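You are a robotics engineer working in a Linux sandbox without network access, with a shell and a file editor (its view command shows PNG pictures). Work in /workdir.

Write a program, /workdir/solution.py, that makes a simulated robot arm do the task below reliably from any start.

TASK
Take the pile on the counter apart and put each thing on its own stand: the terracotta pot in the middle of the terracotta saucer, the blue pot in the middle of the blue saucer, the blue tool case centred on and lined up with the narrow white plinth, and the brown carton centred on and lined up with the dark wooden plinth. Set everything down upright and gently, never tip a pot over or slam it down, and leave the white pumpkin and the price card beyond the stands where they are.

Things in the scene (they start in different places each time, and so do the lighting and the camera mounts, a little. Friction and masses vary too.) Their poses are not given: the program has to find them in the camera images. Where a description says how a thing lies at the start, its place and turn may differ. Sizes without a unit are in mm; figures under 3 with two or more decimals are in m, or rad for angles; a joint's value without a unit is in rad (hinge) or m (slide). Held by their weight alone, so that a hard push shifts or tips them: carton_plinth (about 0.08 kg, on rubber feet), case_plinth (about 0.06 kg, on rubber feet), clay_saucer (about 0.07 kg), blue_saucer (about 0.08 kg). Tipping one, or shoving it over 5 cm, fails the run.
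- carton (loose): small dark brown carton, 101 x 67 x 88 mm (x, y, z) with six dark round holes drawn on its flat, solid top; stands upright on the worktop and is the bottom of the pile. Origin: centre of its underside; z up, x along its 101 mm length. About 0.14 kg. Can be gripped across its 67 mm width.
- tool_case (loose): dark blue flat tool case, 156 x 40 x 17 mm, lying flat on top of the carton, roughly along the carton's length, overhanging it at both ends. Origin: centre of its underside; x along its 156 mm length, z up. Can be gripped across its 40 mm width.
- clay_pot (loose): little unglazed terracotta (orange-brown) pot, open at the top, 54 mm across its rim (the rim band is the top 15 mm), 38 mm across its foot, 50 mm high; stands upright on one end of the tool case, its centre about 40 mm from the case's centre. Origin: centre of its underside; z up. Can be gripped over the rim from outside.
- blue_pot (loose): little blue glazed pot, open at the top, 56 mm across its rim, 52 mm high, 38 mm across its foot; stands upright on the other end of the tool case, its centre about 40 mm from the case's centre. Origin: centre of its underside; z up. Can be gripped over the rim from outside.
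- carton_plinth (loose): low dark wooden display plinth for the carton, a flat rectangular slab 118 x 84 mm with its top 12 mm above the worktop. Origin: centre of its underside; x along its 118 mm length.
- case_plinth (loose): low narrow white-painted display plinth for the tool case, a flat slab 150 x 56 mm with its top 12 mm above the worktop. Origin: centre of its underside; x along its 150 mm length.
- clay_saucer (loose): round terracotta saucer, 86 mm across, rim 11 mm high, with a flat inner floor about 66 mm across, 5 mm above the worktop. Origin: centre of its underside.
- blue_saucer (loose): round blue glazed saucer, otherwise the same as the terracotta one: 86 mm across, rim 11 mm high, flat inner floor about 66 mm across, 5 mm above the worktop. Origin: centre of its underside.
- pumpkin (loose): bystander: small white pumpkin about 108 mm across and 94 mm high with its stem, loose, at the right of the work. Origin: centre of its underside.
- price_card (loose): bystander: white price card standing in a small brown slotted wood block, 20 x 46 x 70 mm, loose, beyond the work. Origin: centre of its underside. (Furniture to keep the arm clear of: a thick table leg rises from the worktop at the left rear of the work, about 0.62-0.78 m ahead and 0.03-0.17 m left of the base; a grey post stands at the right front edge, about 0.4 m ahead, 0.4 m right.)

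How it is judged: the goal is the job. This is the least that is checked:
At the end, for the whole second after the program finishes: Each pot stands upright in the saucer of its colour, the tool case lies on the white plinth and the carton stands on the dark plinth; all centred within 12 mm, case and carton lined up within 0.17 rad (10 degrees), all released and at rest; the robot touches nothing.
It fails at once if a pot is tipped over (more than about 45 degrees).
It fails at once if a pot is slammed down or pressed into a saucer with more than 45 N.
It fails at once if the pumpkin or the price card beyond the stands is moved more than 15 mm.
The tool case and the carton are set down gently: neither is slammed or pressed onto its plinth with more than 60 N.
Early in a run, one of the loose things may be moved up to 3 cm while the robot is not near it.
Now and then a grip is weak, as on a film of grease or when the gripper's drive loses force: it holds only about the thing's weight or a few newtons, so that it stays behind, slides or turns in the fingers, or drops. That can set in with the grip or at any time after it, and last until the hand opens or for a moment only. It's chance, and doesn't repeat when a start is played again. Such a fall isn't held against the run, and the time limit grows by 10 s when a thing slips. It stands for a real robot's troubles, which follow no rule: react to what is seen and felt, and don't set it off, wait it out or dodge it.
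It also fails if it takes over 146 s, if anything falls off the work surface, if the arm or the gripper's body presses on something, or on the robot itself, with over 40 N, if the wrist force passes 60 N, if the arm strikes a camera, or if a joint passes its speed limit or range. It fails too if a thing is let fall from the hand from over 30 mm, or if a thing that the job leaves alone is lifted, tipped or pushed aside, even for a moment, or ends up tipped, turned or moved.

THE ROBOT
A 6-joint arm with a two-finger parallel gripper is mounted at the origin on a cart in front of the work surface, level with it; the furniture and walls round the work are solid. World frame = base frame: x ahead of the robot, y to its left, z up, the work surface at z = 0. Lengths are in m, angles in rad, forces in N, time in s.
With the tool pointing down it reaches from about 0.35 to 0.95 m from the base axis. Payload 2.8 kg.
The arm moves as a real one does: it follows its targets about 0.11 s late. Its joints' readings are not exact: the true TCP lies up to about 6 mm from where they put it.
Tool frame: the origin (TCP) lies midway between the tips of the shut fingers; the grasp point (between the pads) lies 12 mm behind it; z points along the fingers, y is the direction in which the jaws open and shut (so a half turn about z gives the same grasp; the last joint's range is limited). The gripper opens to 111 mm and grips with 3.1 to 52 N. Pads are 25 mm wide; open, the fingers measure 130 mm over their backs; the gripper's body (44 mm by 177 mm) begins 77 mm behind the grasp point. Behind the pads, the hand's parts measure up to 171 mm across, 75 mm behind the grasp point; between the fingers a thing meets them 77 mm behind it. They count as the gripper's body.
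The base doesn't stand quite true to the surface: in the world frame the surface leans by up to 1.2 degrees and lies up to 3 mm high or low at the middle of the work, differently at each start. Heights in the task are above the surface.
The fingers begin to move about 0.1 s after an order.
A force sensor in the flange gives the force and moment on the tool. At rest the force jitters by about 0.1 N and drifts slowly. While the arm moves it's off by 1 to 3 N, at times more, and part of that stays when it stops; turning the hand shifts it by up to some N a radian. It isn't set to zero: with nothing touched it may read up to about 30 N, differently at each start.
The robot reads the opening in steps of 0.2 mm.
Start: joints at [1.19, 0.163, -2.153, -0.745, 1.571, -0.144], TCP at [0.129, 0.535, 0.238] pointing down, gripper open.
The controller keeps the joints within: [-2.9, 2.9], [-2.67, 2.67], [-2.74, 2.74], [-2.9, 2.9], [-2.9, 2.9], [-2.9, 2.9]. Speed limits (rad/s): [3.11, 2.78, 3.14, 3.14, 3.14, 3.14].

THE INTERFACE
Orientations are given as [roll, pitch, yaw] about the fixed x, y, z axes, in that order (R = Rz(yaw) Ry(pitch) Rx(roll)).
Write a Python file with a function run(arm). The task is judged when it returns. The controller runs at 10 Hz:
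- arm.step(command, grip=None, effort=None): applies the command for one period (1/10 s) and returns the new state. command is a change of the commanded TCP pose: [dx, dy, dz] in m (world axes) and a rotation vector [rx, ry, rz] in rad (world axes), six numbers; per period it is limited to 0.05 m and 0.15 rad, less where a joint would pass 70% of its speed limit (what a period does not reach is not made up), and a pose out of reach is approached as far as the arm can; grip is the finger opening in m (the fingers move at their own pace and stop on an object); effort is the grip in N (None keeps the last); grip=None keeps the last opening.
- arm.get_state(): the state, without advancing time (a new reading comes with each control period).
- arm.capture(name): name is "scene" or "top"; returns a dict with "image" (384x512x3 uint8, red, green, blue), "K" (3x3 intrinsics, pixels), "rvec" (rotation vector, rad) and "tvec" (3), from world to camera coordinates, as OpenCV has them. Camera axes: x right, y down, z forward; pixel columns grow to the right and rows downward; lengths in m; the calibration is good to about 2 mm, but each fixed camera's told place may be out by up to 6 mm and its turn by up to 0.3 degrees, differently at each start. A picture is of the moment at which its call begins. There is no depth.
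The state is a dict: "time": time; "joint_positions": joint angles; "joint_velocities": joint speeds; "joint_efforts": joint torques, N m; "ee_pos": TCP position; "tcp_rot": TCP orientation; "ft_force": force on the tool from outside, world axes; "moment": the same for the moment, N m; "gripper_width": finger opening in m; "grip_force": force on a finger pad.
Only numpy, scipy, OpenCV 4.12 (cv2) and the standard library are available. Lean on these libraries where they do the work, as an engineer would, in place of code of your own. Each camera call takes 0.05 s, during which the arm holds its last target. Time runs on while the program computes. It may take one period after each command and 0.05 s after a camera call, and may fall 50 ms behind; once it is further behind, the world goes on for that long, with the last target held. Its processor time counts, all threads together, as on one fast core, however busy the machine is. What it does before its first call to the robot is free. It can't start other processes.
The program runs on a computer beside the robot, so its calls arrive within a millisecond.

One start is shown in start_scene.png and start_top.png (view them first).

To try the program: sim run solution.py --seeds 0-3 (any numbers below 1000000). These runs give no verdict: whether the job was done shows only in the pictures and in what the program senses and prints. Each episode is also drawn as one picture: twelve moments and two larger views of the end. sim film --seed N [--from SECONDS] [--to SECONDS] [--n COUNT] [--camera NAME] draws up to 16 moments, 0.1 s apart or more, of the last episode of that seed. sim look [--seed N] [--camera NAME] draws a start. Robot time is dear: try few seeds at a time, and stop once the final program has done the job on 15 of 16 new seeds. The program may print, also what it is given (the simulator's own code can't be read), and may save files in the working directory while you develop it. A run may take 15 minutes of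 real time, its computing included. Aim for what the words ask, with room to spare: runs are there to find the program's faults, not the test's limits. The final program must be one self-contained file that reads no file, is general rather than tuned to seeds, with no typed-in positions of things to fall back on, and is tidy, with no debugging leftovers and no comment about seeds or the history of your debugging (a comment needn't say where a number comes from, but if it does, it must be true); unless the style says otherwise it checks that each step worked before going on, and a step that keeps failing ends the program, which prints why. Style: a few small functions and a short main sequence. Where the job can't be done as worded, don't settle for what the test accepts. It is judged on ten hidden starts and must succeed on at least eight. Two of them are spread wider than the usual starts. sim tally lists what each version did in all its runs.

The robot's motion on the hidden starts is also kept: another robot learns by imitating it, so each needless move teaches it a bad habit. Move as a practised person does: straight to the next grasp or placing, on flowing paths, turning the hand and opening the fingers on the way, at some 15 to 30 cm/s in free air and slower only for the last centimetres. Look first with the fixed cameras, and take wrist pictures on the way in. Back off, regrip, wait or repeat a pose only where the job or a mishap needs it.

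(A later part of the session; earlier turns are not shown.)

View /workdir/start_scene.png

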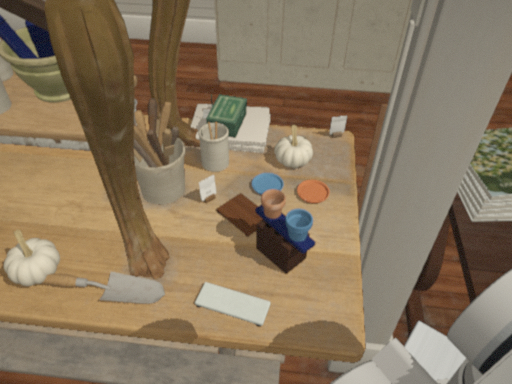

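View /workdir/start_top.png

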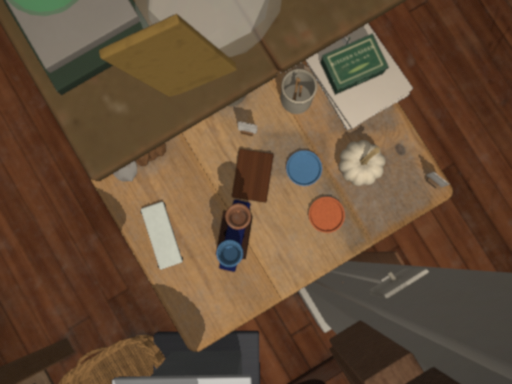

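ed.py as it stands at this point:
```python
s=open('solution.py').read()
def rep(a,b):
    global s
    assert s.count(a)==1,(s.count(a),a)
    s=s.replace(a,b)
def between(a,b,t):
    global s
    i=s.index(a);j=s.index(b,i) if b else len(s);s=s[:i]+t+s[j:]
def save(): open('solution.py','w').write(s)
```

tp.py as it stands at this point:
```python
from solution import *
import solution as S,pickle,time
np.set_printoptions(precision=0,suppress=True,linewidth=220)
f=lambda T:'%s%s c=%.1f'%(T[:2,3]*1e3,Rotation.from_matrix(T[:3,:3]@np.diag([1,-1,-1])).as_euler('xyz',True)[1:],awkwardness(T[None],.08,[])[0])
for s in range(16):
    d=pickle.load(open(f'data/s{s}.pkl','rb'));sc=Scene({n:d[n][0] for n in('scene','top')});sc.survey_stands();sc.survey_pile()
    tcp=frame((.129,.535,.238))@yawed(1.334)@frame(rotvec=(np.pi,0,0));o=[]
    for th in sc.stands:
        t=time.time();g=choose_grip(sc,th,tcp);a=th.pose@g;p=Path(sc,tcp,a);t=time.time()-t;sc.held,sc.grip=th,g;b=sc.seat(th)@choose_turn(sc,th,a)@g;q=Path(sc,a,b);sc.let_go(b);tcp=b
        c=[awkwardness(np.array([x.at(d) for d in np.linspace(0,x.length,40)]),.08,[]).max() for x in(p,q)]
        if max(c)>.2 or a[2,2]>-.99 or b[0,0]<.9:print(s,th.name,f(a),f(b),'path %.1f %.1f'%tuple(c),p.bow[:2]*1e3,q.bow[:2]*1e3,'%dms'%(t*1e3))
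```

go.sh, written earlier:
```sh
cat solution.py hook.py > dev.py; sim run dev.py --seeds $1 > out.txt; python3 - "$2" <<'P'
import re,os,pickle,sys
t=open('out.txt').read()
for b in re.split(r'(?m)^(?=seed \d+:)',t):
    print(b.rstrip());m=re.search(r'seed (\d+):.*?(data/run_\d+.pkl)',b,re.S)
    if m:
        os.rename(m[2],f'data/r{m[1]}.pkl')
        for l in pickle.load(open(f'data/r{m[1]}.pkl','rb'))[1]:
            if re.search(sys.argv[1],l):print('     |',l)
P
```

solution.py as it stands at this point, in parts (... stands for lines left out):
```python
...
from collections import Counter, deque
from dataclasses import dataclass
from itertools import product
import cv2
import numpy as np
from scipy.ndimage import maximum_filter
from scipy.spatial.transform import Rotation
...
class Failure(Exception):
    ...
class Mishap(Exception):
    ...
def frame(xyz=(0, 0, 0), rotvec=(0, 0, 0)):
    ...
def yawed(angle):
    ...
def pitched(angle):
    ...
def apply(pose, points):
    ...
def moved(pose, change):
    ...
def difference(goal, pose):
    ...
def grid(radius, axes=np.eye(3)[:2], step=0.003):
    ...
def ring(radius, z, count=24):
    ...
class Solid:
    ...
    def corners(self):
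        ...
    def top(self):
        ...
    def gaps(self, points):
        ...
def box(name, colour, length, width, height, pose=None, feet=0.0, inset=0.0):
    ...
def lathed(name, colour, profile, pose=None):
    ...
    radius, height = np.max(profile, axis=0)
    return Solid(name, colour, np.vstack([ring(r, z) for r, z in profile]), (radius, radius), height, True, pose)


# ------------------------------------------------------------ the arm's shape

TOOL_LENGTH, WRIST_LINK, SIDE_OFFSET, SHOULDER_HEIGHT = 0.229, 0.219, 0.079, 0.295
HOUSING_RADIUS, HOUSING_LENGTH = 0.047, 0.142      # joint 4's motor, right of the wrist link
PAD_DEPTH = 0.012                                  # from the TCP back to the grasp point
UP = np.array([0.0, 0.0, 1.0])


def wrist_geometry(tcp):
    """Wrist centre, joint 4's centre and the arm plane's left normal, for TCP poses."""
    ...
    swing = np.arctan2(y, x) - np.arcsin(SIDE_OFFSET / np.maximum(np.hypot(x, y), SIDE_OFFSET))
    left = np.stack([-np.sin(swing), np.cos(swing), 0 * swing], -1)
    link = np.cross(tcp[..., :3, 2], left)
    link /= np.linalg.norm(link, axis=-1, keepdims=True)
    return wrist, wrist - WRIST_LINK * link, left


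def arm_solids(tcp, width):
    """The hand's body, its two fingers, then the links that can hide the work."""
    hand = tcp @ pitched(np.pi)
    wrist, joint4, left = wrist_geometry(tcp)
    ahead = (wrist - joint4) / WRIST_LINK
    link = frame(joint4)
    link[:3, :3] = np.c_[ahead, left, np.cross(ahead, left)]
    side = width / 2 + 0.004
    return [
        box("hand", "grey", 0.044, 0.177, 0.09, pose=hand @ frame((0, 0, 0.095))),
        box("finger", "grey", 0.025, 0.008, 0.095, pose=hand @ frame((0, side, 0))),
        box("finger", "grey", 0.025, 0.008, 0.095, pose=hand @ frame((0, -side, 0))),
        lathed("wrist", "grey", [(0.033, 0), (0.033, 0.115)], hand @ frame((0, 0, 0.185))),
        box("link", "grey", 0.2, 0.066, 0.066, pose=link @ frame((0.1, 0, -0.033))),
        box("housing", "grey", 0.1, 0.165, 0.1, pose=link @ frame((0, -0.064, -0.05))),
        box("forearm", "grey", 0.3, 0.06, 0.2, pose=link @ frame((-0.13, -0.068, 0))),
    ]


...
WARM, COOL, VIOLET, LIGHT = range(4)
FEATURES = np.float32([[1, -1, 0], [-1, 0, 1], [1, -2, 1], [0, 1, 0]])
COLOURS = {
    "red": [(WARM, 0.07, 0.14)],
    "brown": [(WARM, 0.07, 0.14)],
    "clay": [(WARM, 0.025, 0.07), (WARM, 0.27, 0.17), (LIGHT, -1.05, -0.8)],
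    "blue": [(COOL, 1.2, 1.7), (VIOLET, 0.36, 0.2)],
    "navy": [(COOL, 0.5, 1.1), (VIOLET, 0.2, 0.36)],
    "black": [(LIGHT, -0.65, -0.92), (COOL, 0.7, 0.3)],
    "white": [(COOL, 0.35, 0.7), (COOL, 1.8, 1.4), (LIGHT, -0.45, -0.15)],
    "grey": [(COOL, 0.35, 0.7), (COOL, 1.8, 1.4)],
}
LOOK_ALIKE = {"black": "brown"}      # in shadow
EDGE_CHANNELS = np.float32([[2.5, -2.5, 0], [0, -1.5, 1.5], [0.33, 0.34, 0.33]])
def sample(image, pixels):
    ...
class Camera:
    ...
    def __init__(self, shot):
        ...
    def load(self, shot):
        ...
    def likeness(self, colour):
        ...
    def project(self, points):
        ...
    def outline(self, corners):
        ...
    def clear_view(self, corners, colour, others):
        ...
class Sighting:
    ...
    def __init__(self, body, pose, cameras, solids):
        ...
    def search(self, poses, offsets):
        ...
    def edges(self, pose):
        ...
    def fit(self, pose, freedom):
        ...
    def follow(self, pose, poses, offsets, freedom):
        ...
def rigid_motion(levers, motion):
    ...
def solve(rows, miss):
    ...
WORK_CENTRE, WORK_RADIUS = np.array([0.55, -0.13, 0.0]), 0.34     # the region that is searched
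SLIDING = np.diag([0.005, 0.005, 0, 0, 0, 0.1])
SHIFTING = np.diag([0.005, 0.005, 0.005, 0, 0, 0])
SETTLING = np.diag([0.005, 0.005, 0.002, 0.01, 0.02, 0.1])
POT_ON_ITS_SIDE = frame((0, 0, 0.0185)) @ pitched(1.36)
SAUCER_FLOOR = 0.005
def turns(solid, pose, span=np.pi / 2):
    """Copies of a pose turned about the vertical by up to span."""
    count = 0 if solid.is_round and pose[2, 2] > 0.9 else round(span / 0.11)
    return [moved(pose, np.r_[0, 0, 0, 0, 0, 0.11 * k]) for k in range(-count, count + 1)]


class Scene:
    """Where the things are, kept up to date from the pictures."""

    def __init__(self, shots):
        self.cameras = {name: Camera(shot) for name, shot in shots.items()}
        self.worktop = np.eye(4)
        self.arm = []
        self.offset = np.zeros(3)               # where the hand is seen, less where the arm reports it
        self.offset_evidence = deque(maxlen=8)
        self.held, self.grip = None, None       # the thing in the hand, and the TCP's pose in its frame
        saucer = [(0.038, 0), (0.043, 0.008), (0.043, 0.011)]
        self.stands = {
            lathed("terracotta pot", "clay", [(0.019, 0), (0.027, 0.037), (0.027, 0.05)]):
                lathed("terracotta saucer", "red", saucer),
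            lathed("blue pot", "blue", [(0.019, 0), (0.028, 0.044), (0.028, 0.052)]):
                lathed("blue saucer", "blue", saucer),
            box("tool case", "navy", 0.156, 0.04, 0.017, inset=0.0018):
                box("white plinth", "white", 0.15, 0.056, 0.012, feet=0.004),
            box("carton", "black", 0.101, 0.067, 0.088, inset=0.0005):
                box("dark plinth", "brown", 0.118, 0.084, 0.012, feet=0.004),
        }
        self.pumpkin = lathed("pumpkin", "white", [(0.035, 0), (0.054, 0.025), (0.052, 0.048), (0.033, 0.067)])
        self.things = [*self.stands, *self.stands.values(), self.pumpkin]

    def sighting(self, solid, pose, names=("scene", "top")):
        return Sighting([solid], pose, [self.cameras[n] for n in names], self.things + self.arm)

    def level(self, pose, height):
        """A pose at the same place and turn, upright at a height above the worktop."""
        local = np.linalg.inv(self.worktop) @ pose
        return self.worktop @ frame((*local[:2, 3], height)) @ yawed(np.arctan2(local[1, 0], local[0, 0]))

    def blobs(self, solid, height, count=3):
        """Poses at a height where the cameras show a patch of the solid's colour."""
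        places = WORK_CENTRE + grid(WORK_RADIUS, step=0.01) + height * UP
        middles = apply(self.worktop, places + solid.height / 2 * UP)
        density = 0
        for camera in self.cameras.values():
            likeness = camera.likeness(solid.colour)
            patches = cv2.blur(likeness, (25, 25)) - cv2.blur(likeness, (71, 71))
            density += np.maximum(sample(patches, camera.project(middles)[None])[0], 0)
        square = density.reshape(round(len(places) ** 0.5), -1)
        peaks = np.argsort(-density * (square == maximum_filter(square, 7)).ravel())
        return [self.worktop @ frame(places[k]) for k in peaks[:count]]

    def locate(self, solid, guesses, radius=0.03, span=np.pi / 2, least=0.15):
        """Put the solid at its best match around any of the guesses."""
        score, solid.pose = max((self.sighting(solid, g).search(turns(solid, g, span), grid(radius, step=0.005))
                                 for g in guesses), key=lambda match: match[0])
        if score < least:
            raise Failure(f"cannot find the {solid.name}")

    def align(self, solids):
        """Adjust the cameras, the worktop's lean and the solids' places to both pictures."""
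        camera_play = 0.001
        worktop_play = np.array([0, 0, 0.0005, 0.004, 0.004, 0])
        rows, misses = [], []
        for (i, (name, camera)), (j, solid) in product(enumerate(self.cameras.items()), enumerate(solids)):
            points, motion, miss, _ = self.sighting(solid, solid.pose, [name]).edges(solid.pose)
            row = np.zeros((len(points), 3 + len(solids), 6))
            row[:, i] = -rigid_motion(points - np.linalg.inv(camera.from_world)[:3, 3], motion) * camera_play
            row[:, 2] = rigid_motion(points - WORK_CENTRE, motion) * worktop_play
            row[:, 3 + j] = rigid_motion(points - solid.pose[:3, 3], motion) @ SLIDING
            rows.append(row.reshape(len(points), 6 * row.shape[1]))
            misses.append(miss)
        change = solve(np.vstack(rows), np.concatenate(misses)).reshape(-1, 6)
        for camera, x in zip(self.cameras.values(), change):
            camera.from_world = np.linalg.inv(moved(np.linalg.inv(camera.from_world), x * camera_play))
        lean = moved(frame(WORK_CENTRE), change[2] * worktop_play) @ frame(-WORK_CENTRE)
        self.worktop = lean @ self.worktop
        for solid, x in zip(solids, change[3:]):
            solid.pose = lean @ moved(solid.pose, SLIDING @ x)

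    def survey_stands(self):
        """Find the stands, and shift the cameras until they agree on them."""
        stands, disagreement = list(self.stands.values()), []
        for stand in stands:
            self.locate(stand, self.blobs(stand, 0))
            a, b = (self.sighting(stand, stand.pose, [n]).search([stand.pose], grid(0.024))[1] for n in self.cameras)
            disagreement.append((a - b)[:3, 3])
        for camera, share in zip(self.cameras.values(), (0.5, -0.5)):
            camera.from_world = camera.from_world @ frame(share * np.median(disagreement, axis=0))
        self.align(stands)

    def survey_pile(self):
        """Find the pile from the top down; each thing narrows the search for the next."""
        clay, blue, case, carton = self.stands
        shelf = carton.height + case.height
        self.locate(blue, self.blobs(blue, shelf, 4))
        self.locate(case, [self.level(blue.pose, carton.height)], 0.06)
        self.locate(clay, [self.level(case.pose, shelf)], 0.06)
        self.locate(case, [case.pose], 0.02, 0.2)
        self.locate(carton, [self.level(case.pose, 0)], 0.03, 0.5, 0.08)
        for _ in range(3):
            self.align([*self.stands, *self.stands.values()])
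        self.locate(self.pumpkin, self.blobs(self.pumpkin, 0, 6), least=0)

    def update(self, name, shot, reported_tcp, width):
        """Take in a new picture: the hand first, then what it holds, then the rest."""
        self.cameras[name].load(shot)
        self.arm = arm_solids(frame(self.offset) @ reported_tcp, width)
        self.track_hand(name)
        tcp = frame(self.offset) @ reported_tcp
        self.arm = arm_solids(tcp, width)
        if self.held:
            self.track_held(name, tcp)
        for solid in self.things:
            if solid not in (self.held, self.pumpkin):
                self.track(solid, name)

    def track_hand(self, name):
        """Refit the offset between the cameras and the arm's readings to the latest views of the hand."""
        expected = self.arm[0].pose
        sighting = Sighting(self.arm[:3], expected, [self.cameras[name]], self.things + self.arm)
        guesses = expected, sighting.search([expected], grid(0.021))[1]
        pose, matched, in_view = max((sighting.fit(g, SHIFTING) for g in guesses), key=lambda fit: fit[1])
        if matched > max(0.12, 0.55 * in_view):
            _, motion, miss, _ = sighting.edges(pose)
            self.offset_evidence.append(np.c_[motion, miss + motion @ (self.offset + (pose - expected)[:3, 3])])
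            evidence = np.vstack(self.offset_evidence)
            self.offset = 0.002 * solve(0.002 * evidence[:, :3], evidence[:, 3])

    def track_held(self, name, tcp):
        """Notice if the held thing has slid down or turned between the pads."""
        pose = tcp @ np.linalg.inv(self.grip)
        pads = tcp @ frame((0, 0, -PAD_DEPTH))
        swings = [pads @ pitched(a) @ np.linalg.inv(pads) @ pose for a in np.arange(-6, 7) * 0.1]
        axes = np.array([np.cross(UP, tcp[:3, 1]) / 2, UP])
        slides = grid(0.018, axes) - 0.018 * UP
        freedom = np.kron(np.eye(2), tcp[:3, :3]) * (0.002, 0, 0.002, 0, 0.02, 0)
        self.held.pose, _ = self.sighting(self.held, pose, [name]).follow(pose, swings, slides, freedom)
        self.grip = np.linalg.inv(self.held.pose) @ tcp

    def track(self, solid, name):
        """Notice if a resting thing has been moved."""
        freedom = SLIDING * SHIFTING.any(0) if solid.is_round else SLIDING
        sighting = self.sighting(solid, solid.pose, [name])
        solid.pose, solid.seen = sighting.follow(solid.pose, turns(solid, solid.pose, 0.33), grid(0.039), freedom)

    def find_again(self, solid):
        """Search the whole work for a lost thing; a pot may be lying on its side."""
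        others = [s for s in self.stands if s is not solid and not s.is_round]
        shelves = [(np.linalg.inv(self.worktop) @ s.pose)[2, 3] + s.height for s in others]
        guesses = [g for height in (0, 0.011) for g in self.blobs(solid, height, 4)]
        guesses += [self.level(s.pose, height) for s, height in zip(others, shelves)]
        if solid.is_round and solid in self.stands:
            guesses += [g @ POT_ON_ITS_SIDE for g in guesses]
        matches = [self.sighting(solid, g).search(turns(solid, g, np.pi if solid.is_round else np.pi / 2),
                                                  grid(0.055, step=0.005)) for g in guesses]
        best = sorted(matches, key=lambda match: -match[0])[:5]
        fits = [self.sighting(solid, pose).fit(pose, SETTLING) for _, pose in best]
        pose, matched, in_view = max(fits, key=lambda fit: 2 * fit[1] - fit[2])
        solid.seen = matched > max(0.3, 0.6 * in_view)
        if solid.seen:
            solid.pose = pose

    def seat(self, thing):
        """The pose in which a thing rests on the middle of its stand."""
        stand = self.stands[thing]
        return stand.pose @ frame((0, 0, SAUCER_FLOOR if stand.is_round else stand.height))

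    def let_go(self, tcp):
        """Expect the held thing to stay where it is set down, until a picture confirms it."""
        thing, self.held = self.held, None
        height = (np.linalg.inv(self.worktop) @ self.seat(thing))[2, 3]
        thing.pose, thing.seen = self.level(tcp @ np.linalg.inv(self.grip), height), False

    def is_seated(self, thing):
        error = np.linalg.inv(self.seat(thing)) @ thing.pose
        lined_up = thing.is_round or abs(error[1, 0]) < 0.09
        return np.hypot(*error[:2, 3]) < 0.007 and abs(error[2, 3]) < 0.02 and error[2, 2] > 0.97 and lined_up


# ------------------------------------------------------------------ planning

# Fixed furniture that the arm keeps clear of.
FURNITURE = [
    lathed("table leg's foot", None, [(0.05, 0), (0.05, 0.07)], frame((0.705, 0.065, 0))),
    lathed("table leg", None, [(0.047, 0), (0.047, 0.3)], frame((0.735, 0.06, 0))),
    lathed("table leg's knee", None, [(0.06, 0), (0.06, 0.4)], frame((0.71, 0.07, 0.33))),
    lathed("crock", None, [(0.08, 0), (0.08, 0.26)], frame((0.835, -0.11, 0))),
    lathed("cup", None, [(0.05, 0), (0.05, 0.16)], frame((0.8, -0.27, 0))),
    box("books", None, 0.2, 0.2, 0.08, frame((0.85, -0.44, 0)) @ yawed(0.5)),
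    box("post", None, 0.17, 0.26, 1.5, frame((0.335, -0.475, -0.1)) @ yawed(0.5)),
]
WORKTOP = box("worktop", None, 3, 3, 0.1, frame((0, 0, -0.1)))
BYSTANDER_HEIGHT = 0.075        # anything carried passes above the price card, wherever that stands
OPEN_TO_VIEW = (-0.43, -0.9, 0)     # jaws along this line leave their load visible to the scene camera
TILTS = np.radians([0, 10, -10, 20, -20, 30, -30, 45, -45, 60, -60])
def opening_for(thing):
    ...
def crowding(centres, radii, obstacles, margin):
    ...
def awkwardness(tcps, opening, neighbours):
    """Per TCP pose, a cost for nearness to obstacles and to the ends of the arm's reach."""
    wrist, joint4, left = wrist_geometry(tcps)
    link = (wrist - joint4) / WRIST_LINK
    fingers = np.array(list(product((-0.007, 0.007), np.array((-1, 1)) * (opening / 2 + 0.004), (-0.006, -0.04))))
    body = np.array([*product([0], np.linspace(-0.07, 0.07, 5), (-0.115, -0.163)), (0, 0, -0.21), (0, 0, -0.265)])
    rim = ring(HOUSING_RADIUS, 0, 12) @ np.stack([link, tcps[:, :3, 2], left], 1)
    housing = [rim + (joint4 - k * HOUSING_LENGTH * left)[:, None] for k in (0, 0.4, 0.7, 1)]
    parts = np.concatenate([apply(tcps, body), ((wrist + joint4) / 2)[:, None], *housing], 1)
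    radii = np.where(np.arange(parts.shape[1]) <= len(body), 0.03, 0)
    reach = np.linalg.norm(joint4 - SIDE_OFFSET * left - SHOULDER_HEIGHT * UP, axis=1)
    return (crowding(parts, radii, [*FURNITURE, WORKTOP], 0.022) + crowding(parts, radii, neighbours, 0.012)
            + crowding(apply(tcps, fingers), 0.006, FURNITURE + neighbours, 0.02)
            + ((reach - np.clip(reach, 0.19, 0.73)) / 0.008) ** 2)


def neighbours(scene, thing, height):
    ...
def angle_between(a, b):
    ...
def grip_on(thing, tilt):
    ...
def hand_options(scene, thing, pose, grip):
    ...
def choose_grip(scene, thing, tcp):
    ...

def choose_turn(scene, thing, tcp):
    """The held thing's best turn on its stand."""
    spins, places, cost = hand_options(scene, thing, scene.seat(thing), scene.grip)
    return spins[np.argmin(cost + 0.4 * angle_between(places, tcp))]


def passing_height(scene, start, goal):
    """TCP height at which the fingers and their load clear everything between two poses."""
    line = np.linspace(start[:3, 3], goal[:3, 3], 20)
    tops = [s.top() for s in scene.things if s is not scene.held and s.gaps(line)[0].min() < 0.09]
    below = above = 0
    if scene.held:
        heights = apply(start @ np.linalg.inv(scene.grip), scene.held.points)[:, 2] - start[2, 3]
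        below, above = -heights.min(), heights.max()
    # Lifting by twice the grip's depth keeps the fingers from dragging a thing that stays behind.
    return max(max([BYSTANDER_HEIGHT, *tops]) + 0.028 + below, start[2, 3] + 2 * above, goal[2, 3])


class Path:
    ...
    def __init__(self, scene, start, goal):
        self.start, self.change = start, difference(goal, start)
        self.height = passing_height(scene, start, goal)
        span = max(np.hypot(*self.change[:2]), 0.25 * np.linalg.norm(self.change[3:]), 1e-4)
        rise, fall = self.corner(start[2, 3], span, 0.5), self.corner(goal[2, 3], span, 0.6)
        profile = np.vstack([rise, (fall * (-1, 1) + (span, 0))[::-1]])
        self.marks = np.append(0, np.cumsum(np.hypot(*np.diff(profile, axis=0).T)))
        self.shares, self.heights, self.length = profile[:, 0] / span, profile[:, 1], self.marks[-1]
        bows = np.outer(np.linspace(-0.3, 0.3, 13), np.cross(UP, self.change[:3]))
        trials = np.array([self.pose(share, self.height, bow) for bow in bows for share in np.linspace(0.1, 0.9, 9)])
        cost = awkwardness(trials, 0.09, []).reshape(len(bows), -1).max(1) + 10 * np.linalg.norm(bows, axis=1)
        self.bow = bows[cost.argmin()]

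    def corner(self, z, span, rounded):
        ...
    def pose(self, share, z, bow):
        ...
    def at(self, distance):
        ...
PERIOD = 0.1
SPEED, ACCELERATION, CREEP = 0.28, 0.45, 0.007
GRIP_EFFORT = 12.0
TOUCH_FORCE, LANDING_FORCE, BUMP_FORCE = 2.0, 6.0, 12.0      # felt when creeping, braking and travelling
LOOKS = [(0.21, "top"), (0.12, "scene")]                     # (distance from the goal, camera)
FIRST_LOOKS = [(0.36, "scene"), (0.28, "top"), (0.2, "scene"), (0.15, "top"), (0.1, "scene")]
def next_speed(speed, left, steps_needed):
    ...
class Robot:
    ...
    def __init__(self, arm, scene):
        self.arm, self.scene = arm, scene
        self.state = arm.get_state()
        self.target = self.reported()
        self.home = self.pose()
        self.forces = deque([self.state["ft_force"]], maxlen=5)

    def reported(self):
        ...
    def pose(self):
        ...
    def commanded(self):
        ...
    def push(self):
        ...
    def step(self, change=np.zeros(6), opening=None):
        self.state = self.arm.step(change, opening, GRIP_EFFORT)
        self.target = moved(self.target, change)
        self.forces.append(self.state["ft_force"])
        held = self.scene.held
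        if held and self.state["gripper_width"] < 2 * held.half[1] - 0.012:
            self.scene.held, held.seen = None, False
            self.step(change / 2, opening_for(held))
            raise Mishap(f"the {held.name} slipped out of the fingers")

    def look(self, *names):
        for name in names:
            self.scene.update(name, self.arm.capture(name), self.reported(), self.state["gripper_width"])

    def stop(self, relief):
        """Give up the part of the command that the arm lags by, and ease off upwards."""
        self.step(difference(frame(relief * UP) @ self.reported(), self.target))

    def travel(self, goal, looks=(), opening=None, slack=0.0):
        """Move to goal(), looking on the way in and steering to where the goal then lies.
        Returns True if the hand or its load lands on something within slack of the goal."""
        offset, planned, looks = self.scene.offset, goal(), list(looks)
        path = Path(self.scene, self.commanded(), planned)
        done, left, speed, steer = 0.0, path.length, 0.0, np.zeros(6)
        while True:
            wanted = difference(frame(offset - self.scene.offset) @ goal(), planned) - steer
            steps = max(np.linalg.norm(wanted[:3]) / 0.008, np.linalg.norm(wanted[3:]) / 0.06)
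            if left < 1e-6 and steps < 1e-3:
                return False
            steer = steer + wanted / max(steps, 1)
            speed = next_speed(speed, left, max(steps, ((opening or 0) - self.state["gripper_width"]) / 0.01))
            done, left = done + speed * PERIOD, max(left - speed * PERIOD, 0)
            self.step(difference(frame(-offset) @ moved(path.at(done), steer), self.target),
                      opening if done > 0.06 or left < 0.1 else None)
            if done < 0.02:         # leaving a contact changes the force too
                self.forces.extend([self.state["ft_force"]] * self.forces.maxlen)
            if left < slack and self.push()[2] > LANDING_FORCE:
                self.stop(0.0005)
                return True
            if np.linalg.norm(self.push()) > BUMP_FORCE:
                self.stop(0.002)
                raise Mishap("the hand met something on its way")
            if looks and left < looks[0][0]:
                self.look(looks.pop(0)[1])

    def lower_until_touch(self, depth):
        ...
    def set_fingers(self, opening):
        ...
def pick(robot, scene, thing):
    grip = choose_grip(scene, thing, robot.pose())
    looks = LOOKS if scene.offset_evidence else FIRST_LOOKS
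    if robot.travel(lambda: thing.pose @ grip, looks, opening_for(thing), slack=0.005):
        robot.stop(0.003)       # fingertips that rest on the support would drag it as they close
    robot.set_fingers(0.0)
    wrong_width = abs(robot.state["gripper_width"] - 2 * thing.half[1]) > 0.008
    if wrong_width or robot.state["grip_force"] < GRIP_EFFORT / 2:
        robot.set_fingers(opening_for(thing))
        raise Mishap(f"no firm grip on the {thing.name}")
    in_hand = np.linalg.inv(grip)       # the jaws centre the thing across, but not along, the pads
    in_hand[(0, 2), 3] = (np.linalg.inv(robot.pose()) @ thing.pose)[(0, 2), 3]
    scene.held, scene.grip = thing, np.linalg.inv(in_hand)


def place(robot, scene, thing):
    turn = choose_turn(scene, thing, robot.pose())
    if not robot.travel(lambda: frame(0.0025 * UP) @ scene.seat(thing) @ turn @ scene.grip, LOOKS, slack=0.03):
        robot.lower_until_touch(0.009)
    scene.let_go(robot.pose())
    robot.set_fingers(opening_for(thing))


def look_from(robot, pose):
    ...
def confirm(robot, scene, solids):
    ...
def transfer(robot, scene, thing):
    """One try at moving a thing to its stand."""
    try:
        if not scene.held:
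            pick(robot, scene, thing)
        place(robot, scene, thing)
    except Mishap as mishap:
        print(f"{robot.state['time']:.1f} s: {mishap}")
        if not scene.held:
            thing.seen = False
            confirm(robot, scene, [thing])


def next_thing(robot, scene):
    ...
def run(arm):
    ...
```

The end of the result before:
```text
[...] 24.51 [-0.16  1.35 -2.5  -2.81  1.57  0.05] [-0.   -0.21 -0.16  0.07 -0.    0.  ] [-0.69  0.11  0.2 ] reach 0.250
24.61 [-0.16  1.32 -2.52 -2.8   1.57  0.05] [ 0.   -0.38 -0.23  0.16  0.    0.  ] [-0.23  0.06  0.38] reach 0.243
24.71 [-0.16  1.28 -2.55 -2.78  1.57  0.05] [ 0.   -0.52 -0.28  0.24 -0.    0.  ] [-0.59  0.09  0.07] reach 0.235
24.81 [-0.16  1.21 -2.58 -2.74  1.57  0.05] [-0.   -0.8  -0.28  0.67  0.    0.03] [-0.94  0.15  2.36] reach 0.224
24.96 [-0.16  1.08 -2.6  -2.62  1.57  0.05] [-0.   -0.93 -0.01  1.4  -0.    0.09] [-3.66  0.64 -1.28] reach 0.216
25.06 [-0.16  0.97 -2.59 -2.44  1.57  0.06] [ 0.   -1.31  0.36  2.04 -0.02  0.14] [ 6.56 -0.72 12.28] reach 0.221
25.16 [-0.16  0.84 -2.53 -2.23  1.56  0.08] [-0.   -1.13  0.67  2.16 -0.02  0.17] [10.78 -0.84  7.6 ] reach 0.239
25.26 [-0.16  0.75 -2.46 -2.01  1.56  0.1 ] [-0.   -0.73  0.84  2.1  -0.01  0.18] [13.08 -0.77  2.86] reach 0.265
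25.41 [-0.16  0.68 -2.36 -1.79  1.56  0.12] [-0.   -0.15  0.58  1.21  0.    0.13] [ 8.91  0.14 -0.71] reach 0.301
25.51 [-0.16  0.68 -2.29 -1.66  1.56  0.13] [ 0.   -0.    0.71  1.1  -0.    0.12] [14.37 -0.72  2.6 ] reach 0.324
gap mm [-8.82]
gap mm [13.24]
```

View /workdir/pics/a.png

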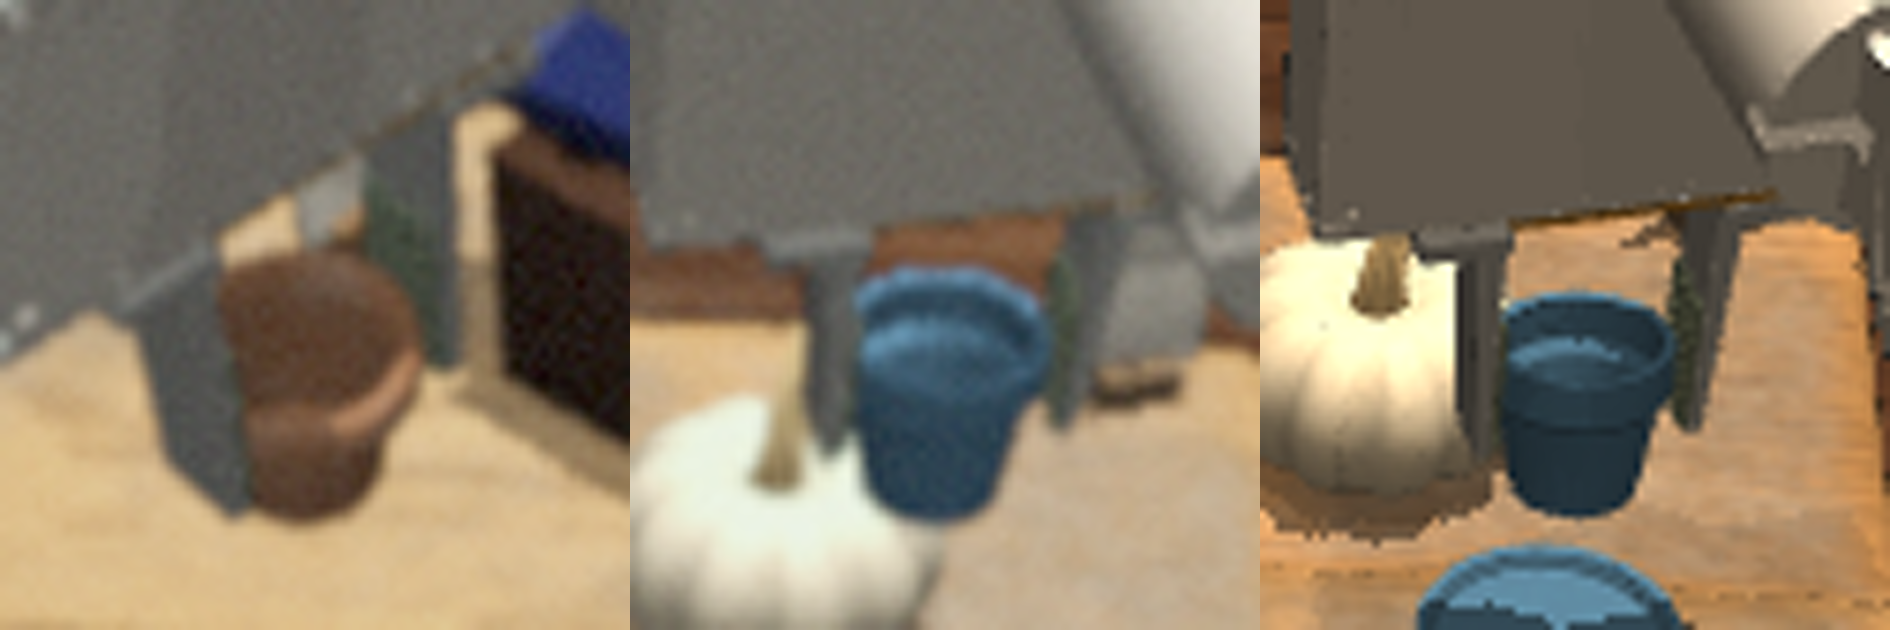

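```bash
cd /workdir; python3 - <<'E'
from ed import *
rep('''HOUSING_RADIUS, HOUSING_LENGTH =''','''UPPER_ARM, FOREARM = 0.416, 0.351
HOUSING_RADIUS, HOUSING_LENGTH =''')
rep('''def arm_solids''','''def joint_angles(tcps):
    """The first four joints' angles, one row per TCP pose."""
    wrist, joint4, left = wrist_geometry(tcps)
    out = np.cross(left, UP)
    r, h = (joint4 * out).sum(1), joint4[:, 2] - SHOULDER_HEIGHT
    bend = np.arccos(np.clip((r * r + h * h - UPPER_ARM ** 2 - FOREARM ** 2) / (2 * UPPER_ARM * FOREARM), -1, 1))
    shoulder = np.arctan2(r, h) - np.arctan2(FOREARM * np.sin(bend), UPPER_ARM + FOREARM * np.cos(bend))
    link = np.arctan2(((wrist - joint4) * out).sum(1), (wrist - joint4)[:, 2])
    return np.c_[np.arctan2(out[:, 1], out[:, 0]), shoulder, -bend, link - shoulder - bend]


def arm_solids''')
between('    reach = np.linalg','    return (crowding','''    joints = joint_angles(tcps)[:, 2:]
    strain = (joints - np.clip(joints, (-2.66, -2.65), (-0.5, 2.65))) / (0.02, 0.06)
''')
rep('((reach - np.clip(reach, 0.19, 0.73)) / 0.008) ** 2)','(strain ** 2).sum(1))')
rep("to the ends of the arm's reach","to the ends of the joints' ranges")
rep('0.17, 0.26, 1.5','0.18, 0.27, 1.5')
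rep('[(0.019, 0), (0.027, 0.037), (0.027, 0.05)]','[(0.0175, 0), (0.027, 0.041), (0.027, 0.047), (0.024, 0.05)]')
rep('''        swings = [pads @ pitched(a) @ np.linalg.inv(pads) @ pose for a in np.arange(-6, 7) * 0.1]
        axes = np.array([np.cross(UP, tcp[:3, 1]) / 2, UP])
        slides = grid(0.018, axes) - 0.018 * UP
        freedom = np.kron(np.eye(2), tcp[:3, :3]) * (0.002, 0, 0.002, 0, 0.02, 0)
''','''        play = 0 if self.held.is_round else 1       # a pot hangs level from its rim
        swings = [pads @ pitched(0.1 * k) @ np.linalg.inv(pads) @ pose for k in range(-7 * play, 7 * play + 1)]
        slides = grid(0.018, np.array([play / 2 * np.cross(UP, tcp[:3, 1]), UP])) - 0.018 * UP
        freedom = np.kron(np.eye(2), tcp[:3, :3]) * (0.002 * play, 0, 0.002, 0, 0.02 * play, 0)
''')
rep('''        self.marks = np.append(0, np.cumsum(np.hypot(*np.diff(profile, axis=0).T)))
        self.shares, self.heights, self.length = profile[:, 0] / span, profile[:, 1], self.marks[-1]
''','''        self.shares, self.heights = profile[:, 0] / span, profile[:, 1]
        self.bow = self.clearest_bow()
        joints = joint_angles(np.array([self.pose(*place, self.bow) for place in zip(self.shares, self.heights)]))
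        # Stretches on which a joint turns far count as longer, which keeps the joints' speeds down.
        lengths = np.maximum(np.hypot(*np.diff(profile, axis=0).T), 0.2 * abs(np.diff(joints, axis=0)).max(1))
        self.marks, self.length = np.append(0, np.cumsum(lengths)), lengths.sum()

    def clearest_bow(self):
''')
rep('self.bow = bows[cost.argmin()]','return bows[cost.argmin()]')
rep('''        self.height = passing_height(scene, start, goal)
        span = max(np.hypot(*self.change[:2]), 0.25 * np.linalg.norm(self.change[3:]), 1e-4)
''','''        span = max(np.hypot(*self.change[:2]), 0.25 * np.linalg.norm(self.change[3:]), 1e-4)
        in_place = span < 0.007 and not scene.held
        self.height = max(start[2, 3], goal[2, 3]) if in_place else passing_height(scene, start, goal)
''')
rep('''def passing_height''','''def setting_pose(scene, thing, turn, first_grip):
    """The TCP pose that seats the held thing. If it has turned in the fingers the hand levels it,
    unless that is awkward, in which case it is left to level itself as it lands."""
    seat = scene.seat(thing) @ turn
    levelled, unlevelled = seat @ scene.grip, seat @ first_grip
    unlevelled[:3, 3] += (seat - unlevelled @ np.linalg.inv(scene.grip))[:3, 3]
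    cost = awkwardness(np.array([levelled, unlevelled]), opening_for(thing), neighbours(scene, thing, seat[2, 3]))
    return levelled if cost[0] < cost[1] + 0.3 else unlevelled


def passing_height''')
rep('''        self.state = self.arm.step(change, opening, GRIP_EFFORT)
        self.target = moved(self.target, change)
''','''        self.state = self.arm.step(change, opening, GRIP_EFFORT)
        # The arm lags by about a period; a larger lag is command that the controller has dropped.
        lag = difference(self.reported(), self.target)
        self.pace = max(np.linalg.norm(change * np.repeat((1, 0.25), 3)), 0.7 * self.pace)
        usual = (0.003 + 0.5 * self.pace) * np.repeat((1, 8), 3)
        self.target = moved(moved(self.target, (lag - np.clip(lag, -usual, usual)) / 2), change)
''')
rep('''        self.target = self.reported()
''','''        self.target, self.pace = self.reported(), 0.0
''')
between('    def stop(self','    def travel','''    def stop(self, relief):
        """Give up the descent that the arm still lags by, and ease off upwards."""
        self.step(np.r_[(self.state["ee_pos"][2] + relief - self.target[2, 3]) * UP, 0, 0, 0])

    def grip_is_weak(self):
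        return self.state["grip_force"] < 0.8 * GRIP_EFFORT

    def put_back(self, pose):
        """Undo a lift that has only just begun, and let go."""
        thing, self.scene.held = self.scene.held, None
        change = difference(pose, self.commanded())
        count = 1 + int(abs(change[2]) / 0.005)
        for _ in range(count):
            self.step(change / count)
        self.set_fingers(opening_for(thing))

''')
rep('''            if left < slack and''','''            if lifting and done < 0.03 and self.grip_is_weak():
                self.put_back(path.start)
                raise Mishap("the grip went weak at lift-off")
            if left < slack and''')
rep('opening=None, slack=0.0)','opening=None, slack=0.0, lifting=False)')
rep('''                self.stop(0.002)
''','''                self.step(difference(frame(-offset) @ moved(path.at(done - 2 * speed * PERIOD - 0.003), steer), self.target))
''')
rep('robot.state["grip_force"] < GRIP_EFFORT / 2','robot.grip_is_weak()')
between('def place(','    scene.let_go','''def place(robot, scene, thing):
    turn, grip = choose_turn(scene, thing, robot.pose()), scene.grip
    landed = robot.travel(lambda: frame(0.003 * UP) @ setting_pose(scene, thing, turn, grip),
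                          LOOKS, slack=0.03, lifting=thing.seen)
    if not landed:
        robot.lower_until_touch(0.009)
''')
rep('''        self.held.pose, _ = self.sighting(self.held, pose, [name]).follow(pose, swings, slides, freedom)
''','''        self.held.pose = self.sighting(self.held, pose, [name]).follow(pose, swings, slides, freedom)[0]
''')
rep('def place(robot, scene, thing):','def place(robot, scene, thing, just_picked):')
rep('lifting=thing.seen','lifting=just_picked')
rep('''        if not scene.held:
            pick(robot, scene, thing)
        place(robot, scene, thing)
''','''        empty_handed = not scene.held
        if empty_handed:
            pick(robot, scene, thing)
        place(robot, scene, thing, empty_handed)
''')
rep('''            thing.seen = False
            confirm''','''            thing.seen = False
            robot.look("scene")
            confirm''')
save()
E
OMP_NUM_THREADS=1 python3 tp.py; bash go.sh 0,5,6,12 'TILT|TOUCH|MOVED|SLID|LOST|FIND'
```

```text
0 blue pot [683. -39.][-21.  28.] c=0.0 [ 638. -282.][-20. -30.] c=0.0 path 0.0 0.0 [-0.  0.] [ 0. -0.] 54ms
0 tool case [644. -28.][-20. -19.] c=0.0 [479. -17.][-20. -12.] c=0.0 path 0.0 0.0 [-0.  0.] [-0. -0.] 33ms
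0 carton [642. -28.][-10. -18.] c=1.0 [ 493. -268.][-10.  13.] c=0.0 path 1.0 1.0 [0. 0.] [ 0. -0.] 38ms
2 terracotta pot [469. -91.][  1. -23.] c=0.0 [ 583. -258.][  1. -30.] c=0.2 path 0.0 0.2 [0. 0.] [0. 0.] 58ms
2 blue pot [548. -94.][  1. -29.] c=0.0 [479.  25.][  1. -29.] c=0.0 path 0.2 0.0 [-0. -0.] [-0. -0.] 52ms
3 terracotta pot [ 477. -221.][ -1. -23.] c=0.0 [ 674. -128.][ -1. -31.] c=0.0 path 0.0 0.0 [0. 0.] [-0.  0.] 55ms
3 blue pot [ 397. -227.][ -1. -59.] c=0.0 [ 540. -115.][ -1. -59.] c=0.0 path 0.1 0.0 [-5. 14.] [-0.  0.] 55ms
5 blue pot [ 586. -191.][-20. -45.] c=0.0 [ 532. -370.][-20. -59.] c=0.0 path 0.1 0.0 [ 0. -0.] [ 0. -0.] 55ms
6 tool case [ 609. -233.][-20.  16.] c=0.0 [707. -38.][-20.  18.] c=2.9 path 0.0 2.9 [0. 0.] [-0.  0.] 34ms
6 carton [ 607. -232.][ 0. 15.] c=0.0 [ 491. -115.][ 0. -0.] c=0.0 path 2.9 0.0 [ 0. -0.] [-0. -0.] 39ms
8 terracotta pot [ 580. -283.][-10.   7.] c=0.0 [ 407. -226.][-10.  15.] c=0.0 path 0.0 0.0 [0. 0.] [-0. -0.] 55ms
9 terracotta pot [571.  55.][  0. -23.] c=0.0 [512. -70.][  0. -28.] c=0.0 path 0.0 0.0 [0. 0.] [ 0. -0.] 54ms
9 blue pot [495.  45.][-10. -29.] c=0.0 [ 573. -311.][-10. -31.] c=0.0 path 0.0 0.0 [-0. -0.] [0. 0.] 53ms
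12 tool case [517.  93.][-10.  14.] c=0.0 [ 536. -327.][-10.   7.] c=0.0 path 0.0 0.0 [-0. -0.] [0. 0.] 34ms
12 carton [526.  91.][-30.  12.] c=0.0 [696. -61.][-30.  -7.] c=0.0 path 0.0 0.0 [-0. -0.] [0. 0.] 38ms
13 terracotta pot [ 603. -191.][-10. -36.] c=0.0 [ 573. -309.][-10. -31.] c=0.0 path 0.0 0.0 [0. 0.] [ 0. -0.] 57ms
14 terracotta pot [ 526. -309.][ -0. -27.] c=0.0 [ 528. -206.][ -0. -32.] c=0.0 path 0.0 0.0 [0. 0.] [-0.  0.] 56ms
14 blue pot [ 608. -310.][-10. -76.] c=0.2 [482. -54.][-10. -75.] c=0.0 path 0.4 0.2 [0. 0.] [-0. -0.] 53ms
14 tool case [ 569. -310.][-10.   1.] c=0.3 [495.  52.][-10.  -9.] c=0.0 path 0.3 0.3 [0. 0.] [-0. -0.] 33ms
14 carton [ 572. -310.][-20.   5.] c=0.0 [ 689. -132.][-20.  13.] c=0.0 path 0.0 0.0 [0. 0.] [-0.  0.] 37ms
15 terracotta pot [450. -13.][ -9. -31.] c=0.0 [709. -59.][-11.  15.] c=1.4 path 0.0 2.5 [0. 0.] [-14. -78.] 56ms
15 blue pot [528. -11.][  0. -13.] c=0.0 [ 556. -159.][  0. -14.] c=0.0 path 1.8 0.0 [-14. -54.] [0. 0.] 55ms
15 carton [492. -15.][-10.  -3.] c=0.0 [ 586. -286.][-10.   0.] c=0.4 path 0.0 0.4 [-0.  0.] [0. 0.] 36ms

seed 0: ran (30.21 s, 0.36 s of it while the program computed)
  peaks (forces smoothed over 0.04 s; joint_speed as a share of its limit): {'wrist_N': 16.05, 'joint_speed': 0.44}
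  printed:
    Done: each thing is on its stand.
    data/run_1799217480521968363.pkl
     | 3.66 look scene 37ms off [ 2.  -2.3 -2.8] MOVED white plinth [ 9.3 13.2  0. ] [ 0.  0. -0.]
     | 8.41 TOUCH None [0.9 0.3 0.6] F [-4.1  2.1 17. ]
     | 8.81 PICK blue pot [683.4 -38.6 131.4] [  1.  -20.7  27.9] c=0.0 TILT
     | 11.91 PLACE blue pot [ 638.4 -282.4   27.7] [  1.2 -19.5 -29.7] c=0.0 TILT
     | 15.01 TOUCH None [0.8 0.  2.2] F [-1.7  0.5  6.5]
     | 15.31 PICK tool case [644.4 -28.3  98.4] [  1.3 -20.  -19. ] c=0.0 TILT
     | 18.21 PLACE tool case [488.6  -3.5  23.1] [  1.3 -19.9 -12. ] c=0.0 TILT
     | 21.11 TOUCH None [ 0.4  0.4 -1.1] F [-1.3 -0.   7. ]
     | 21.41 PICK carton [641.7 -27.5  42.6] [  1.2  -9.8 -18.4] c=1.0 TILT
     | 24.11 PLACE carton [ 493.2 -268.    50.6] [  1.1 -10.4  13.2] c=0.0 TILT
     | 27.21 TOUCH None [0.9 0.1 2.2] F [-3.5  3.2 12.9]
seed 5: ran (35.4 s, 1.85 s of it while the program computed)
  peaks (forces smoothed over 0.04 s; joint_speed as a share of its limit): {'wrist_N': 13.86, 'joint_speed': 0.34}
  printed:
    Stopped: cannot find the blue pot in a pose in which it can be handled.
    data/run_1799217485747043759.pkl
     | 3.16 look scene 55ms off [-0.1 -0.1  0.3] MOVED white plinth [ 18.7 -14.6   0. ] [-0.  -0.   0.3]
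     | 8.91 TOUCH None [0.5 0.4 1.4] F [-4.4 -0.3 14.5]
     | 9.21 PICK blue pot [ 586.2 -190.9  128.4] [  0.7 -19.7 -45. ] c=0.0 TILT
     | 12.11 PLACE blue pot [ 532.6 -369.9   27.7] [  0.7 -19.7 -44.4] c=0.1 TILT
     | 15.11 TOUCH None [ 0.1 -0.4  0.2] F [-1.2  0.5  4.4]
     | 21.01 TOUCH None [ 0.9 -0.1 -0.3] F [-2.8  0.6 12.5]
     | 27.11 TOUCH None [ 0.6  0.1 -1.1] F [-2.1  2.1 11.2]
     | 28.81 FIND blue pot False [ 529.8 -367.     1.1] tilt 1
     | 33.24 FIND blue pot False [ 529.8 -367.     1.1] tilt 1
seed 6: ran (30.01 s, 0.36 s of it while the program computed)
  peaks (forces smoothed over 0.04 s; joint_speed as a share of its limit): {'wrist_N': 13.22, 'joint_speed': 0.33}
  printed:
    Done: each thing is on its stand.
    data/run_1799217485339720332.pkl
     | 4.26 look scene 31ms off [ 3.  -2.3 -3.6] MOVED dark plinth [-17.6  -9.    0. ] [0.  0.  0.7]
     | 8.81 TOUCH None [0.2 0.4 0.8] F [-2.2  2.2 10.8]
     | 14.91 TOUCH None [0.1 0.4 1.6] F [-0.7 -0.3  9.1]
     | 15.21 PICK tool case [ 608.6 -233.3   96.9] [ -0.1 -19.6  15.6] c=0.0 TILT
     | 18.21 PLACE tool case [707.6 -38.3  20.8] [ -0.  -19.6  17.9] c=3.0 TILT
     | 21.11 TOUCH None [0.7 0.6 0.4] F [-1.1 -0.2  5.2]
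     | 27.01 TOUCH None [1.  0.2 0.5] F [-3.8  0.9 15.2]
seed 12: ran (31.02 s, 0.37 s of it while the program computed)
  peaks (forces smoothed over 0.04 s; joint_speed as a share of its limit): {'wrist_N': 10.53, 'joint_speed': 0.36}
  printed:
    Done: each thing is on its stand.
    data/run_1799217484324068738.pkl
seed 0 drawn, picture: /workdir/pics/film_28_0.png
seed 5 drawn, picture: /workdir/pics/film_28_5.png
seed 6 drawn, picture: /workdir/pics/film_28_6.png
seed 12 drawn, picture: /workdir/pics/film_28_12.png
4 run
     | 2.32 look top 47ms off [ 1.4 -0.4 -0.2] MOVED white plinth [20.3  8.8  0. ] [-0. -0.  0.]
     | 7.62 TOUCH None [0.8 0.1 0.3] F [-3.8 -0.6 10.8]
     | 14.22 TOUCH None [ 0.6  0.1 -0.2] F [-1.4  1.5  8.9]
     | 14.62 PICK tool case [516.6  92.8  90.6] [ -0.8 -10.   14.2] c=0.0 TILT
     | 17.62 PLACE tool case [ 556.9 -318.4   20.7] [ -0.7 -10.    6.9] c=0.2 TILT
     | 21.32 TOUCH None [ 0.8  0.1 -0.7] F [-2.2  0.5  7.4]
     | 21.62 PICK carton [525.9  90.9  40.6] [ -0.8 -30.   11.6] c=0.0 TILT
     | 25.12 PLACE carton [696.2 -61.3  55.7] [ -0.8 -30.2  -7.2] c=0.0 TILT
     | 28.02 TOUCH None [1.  0.3 2.1] F [-3.5  0.   9.3]
```

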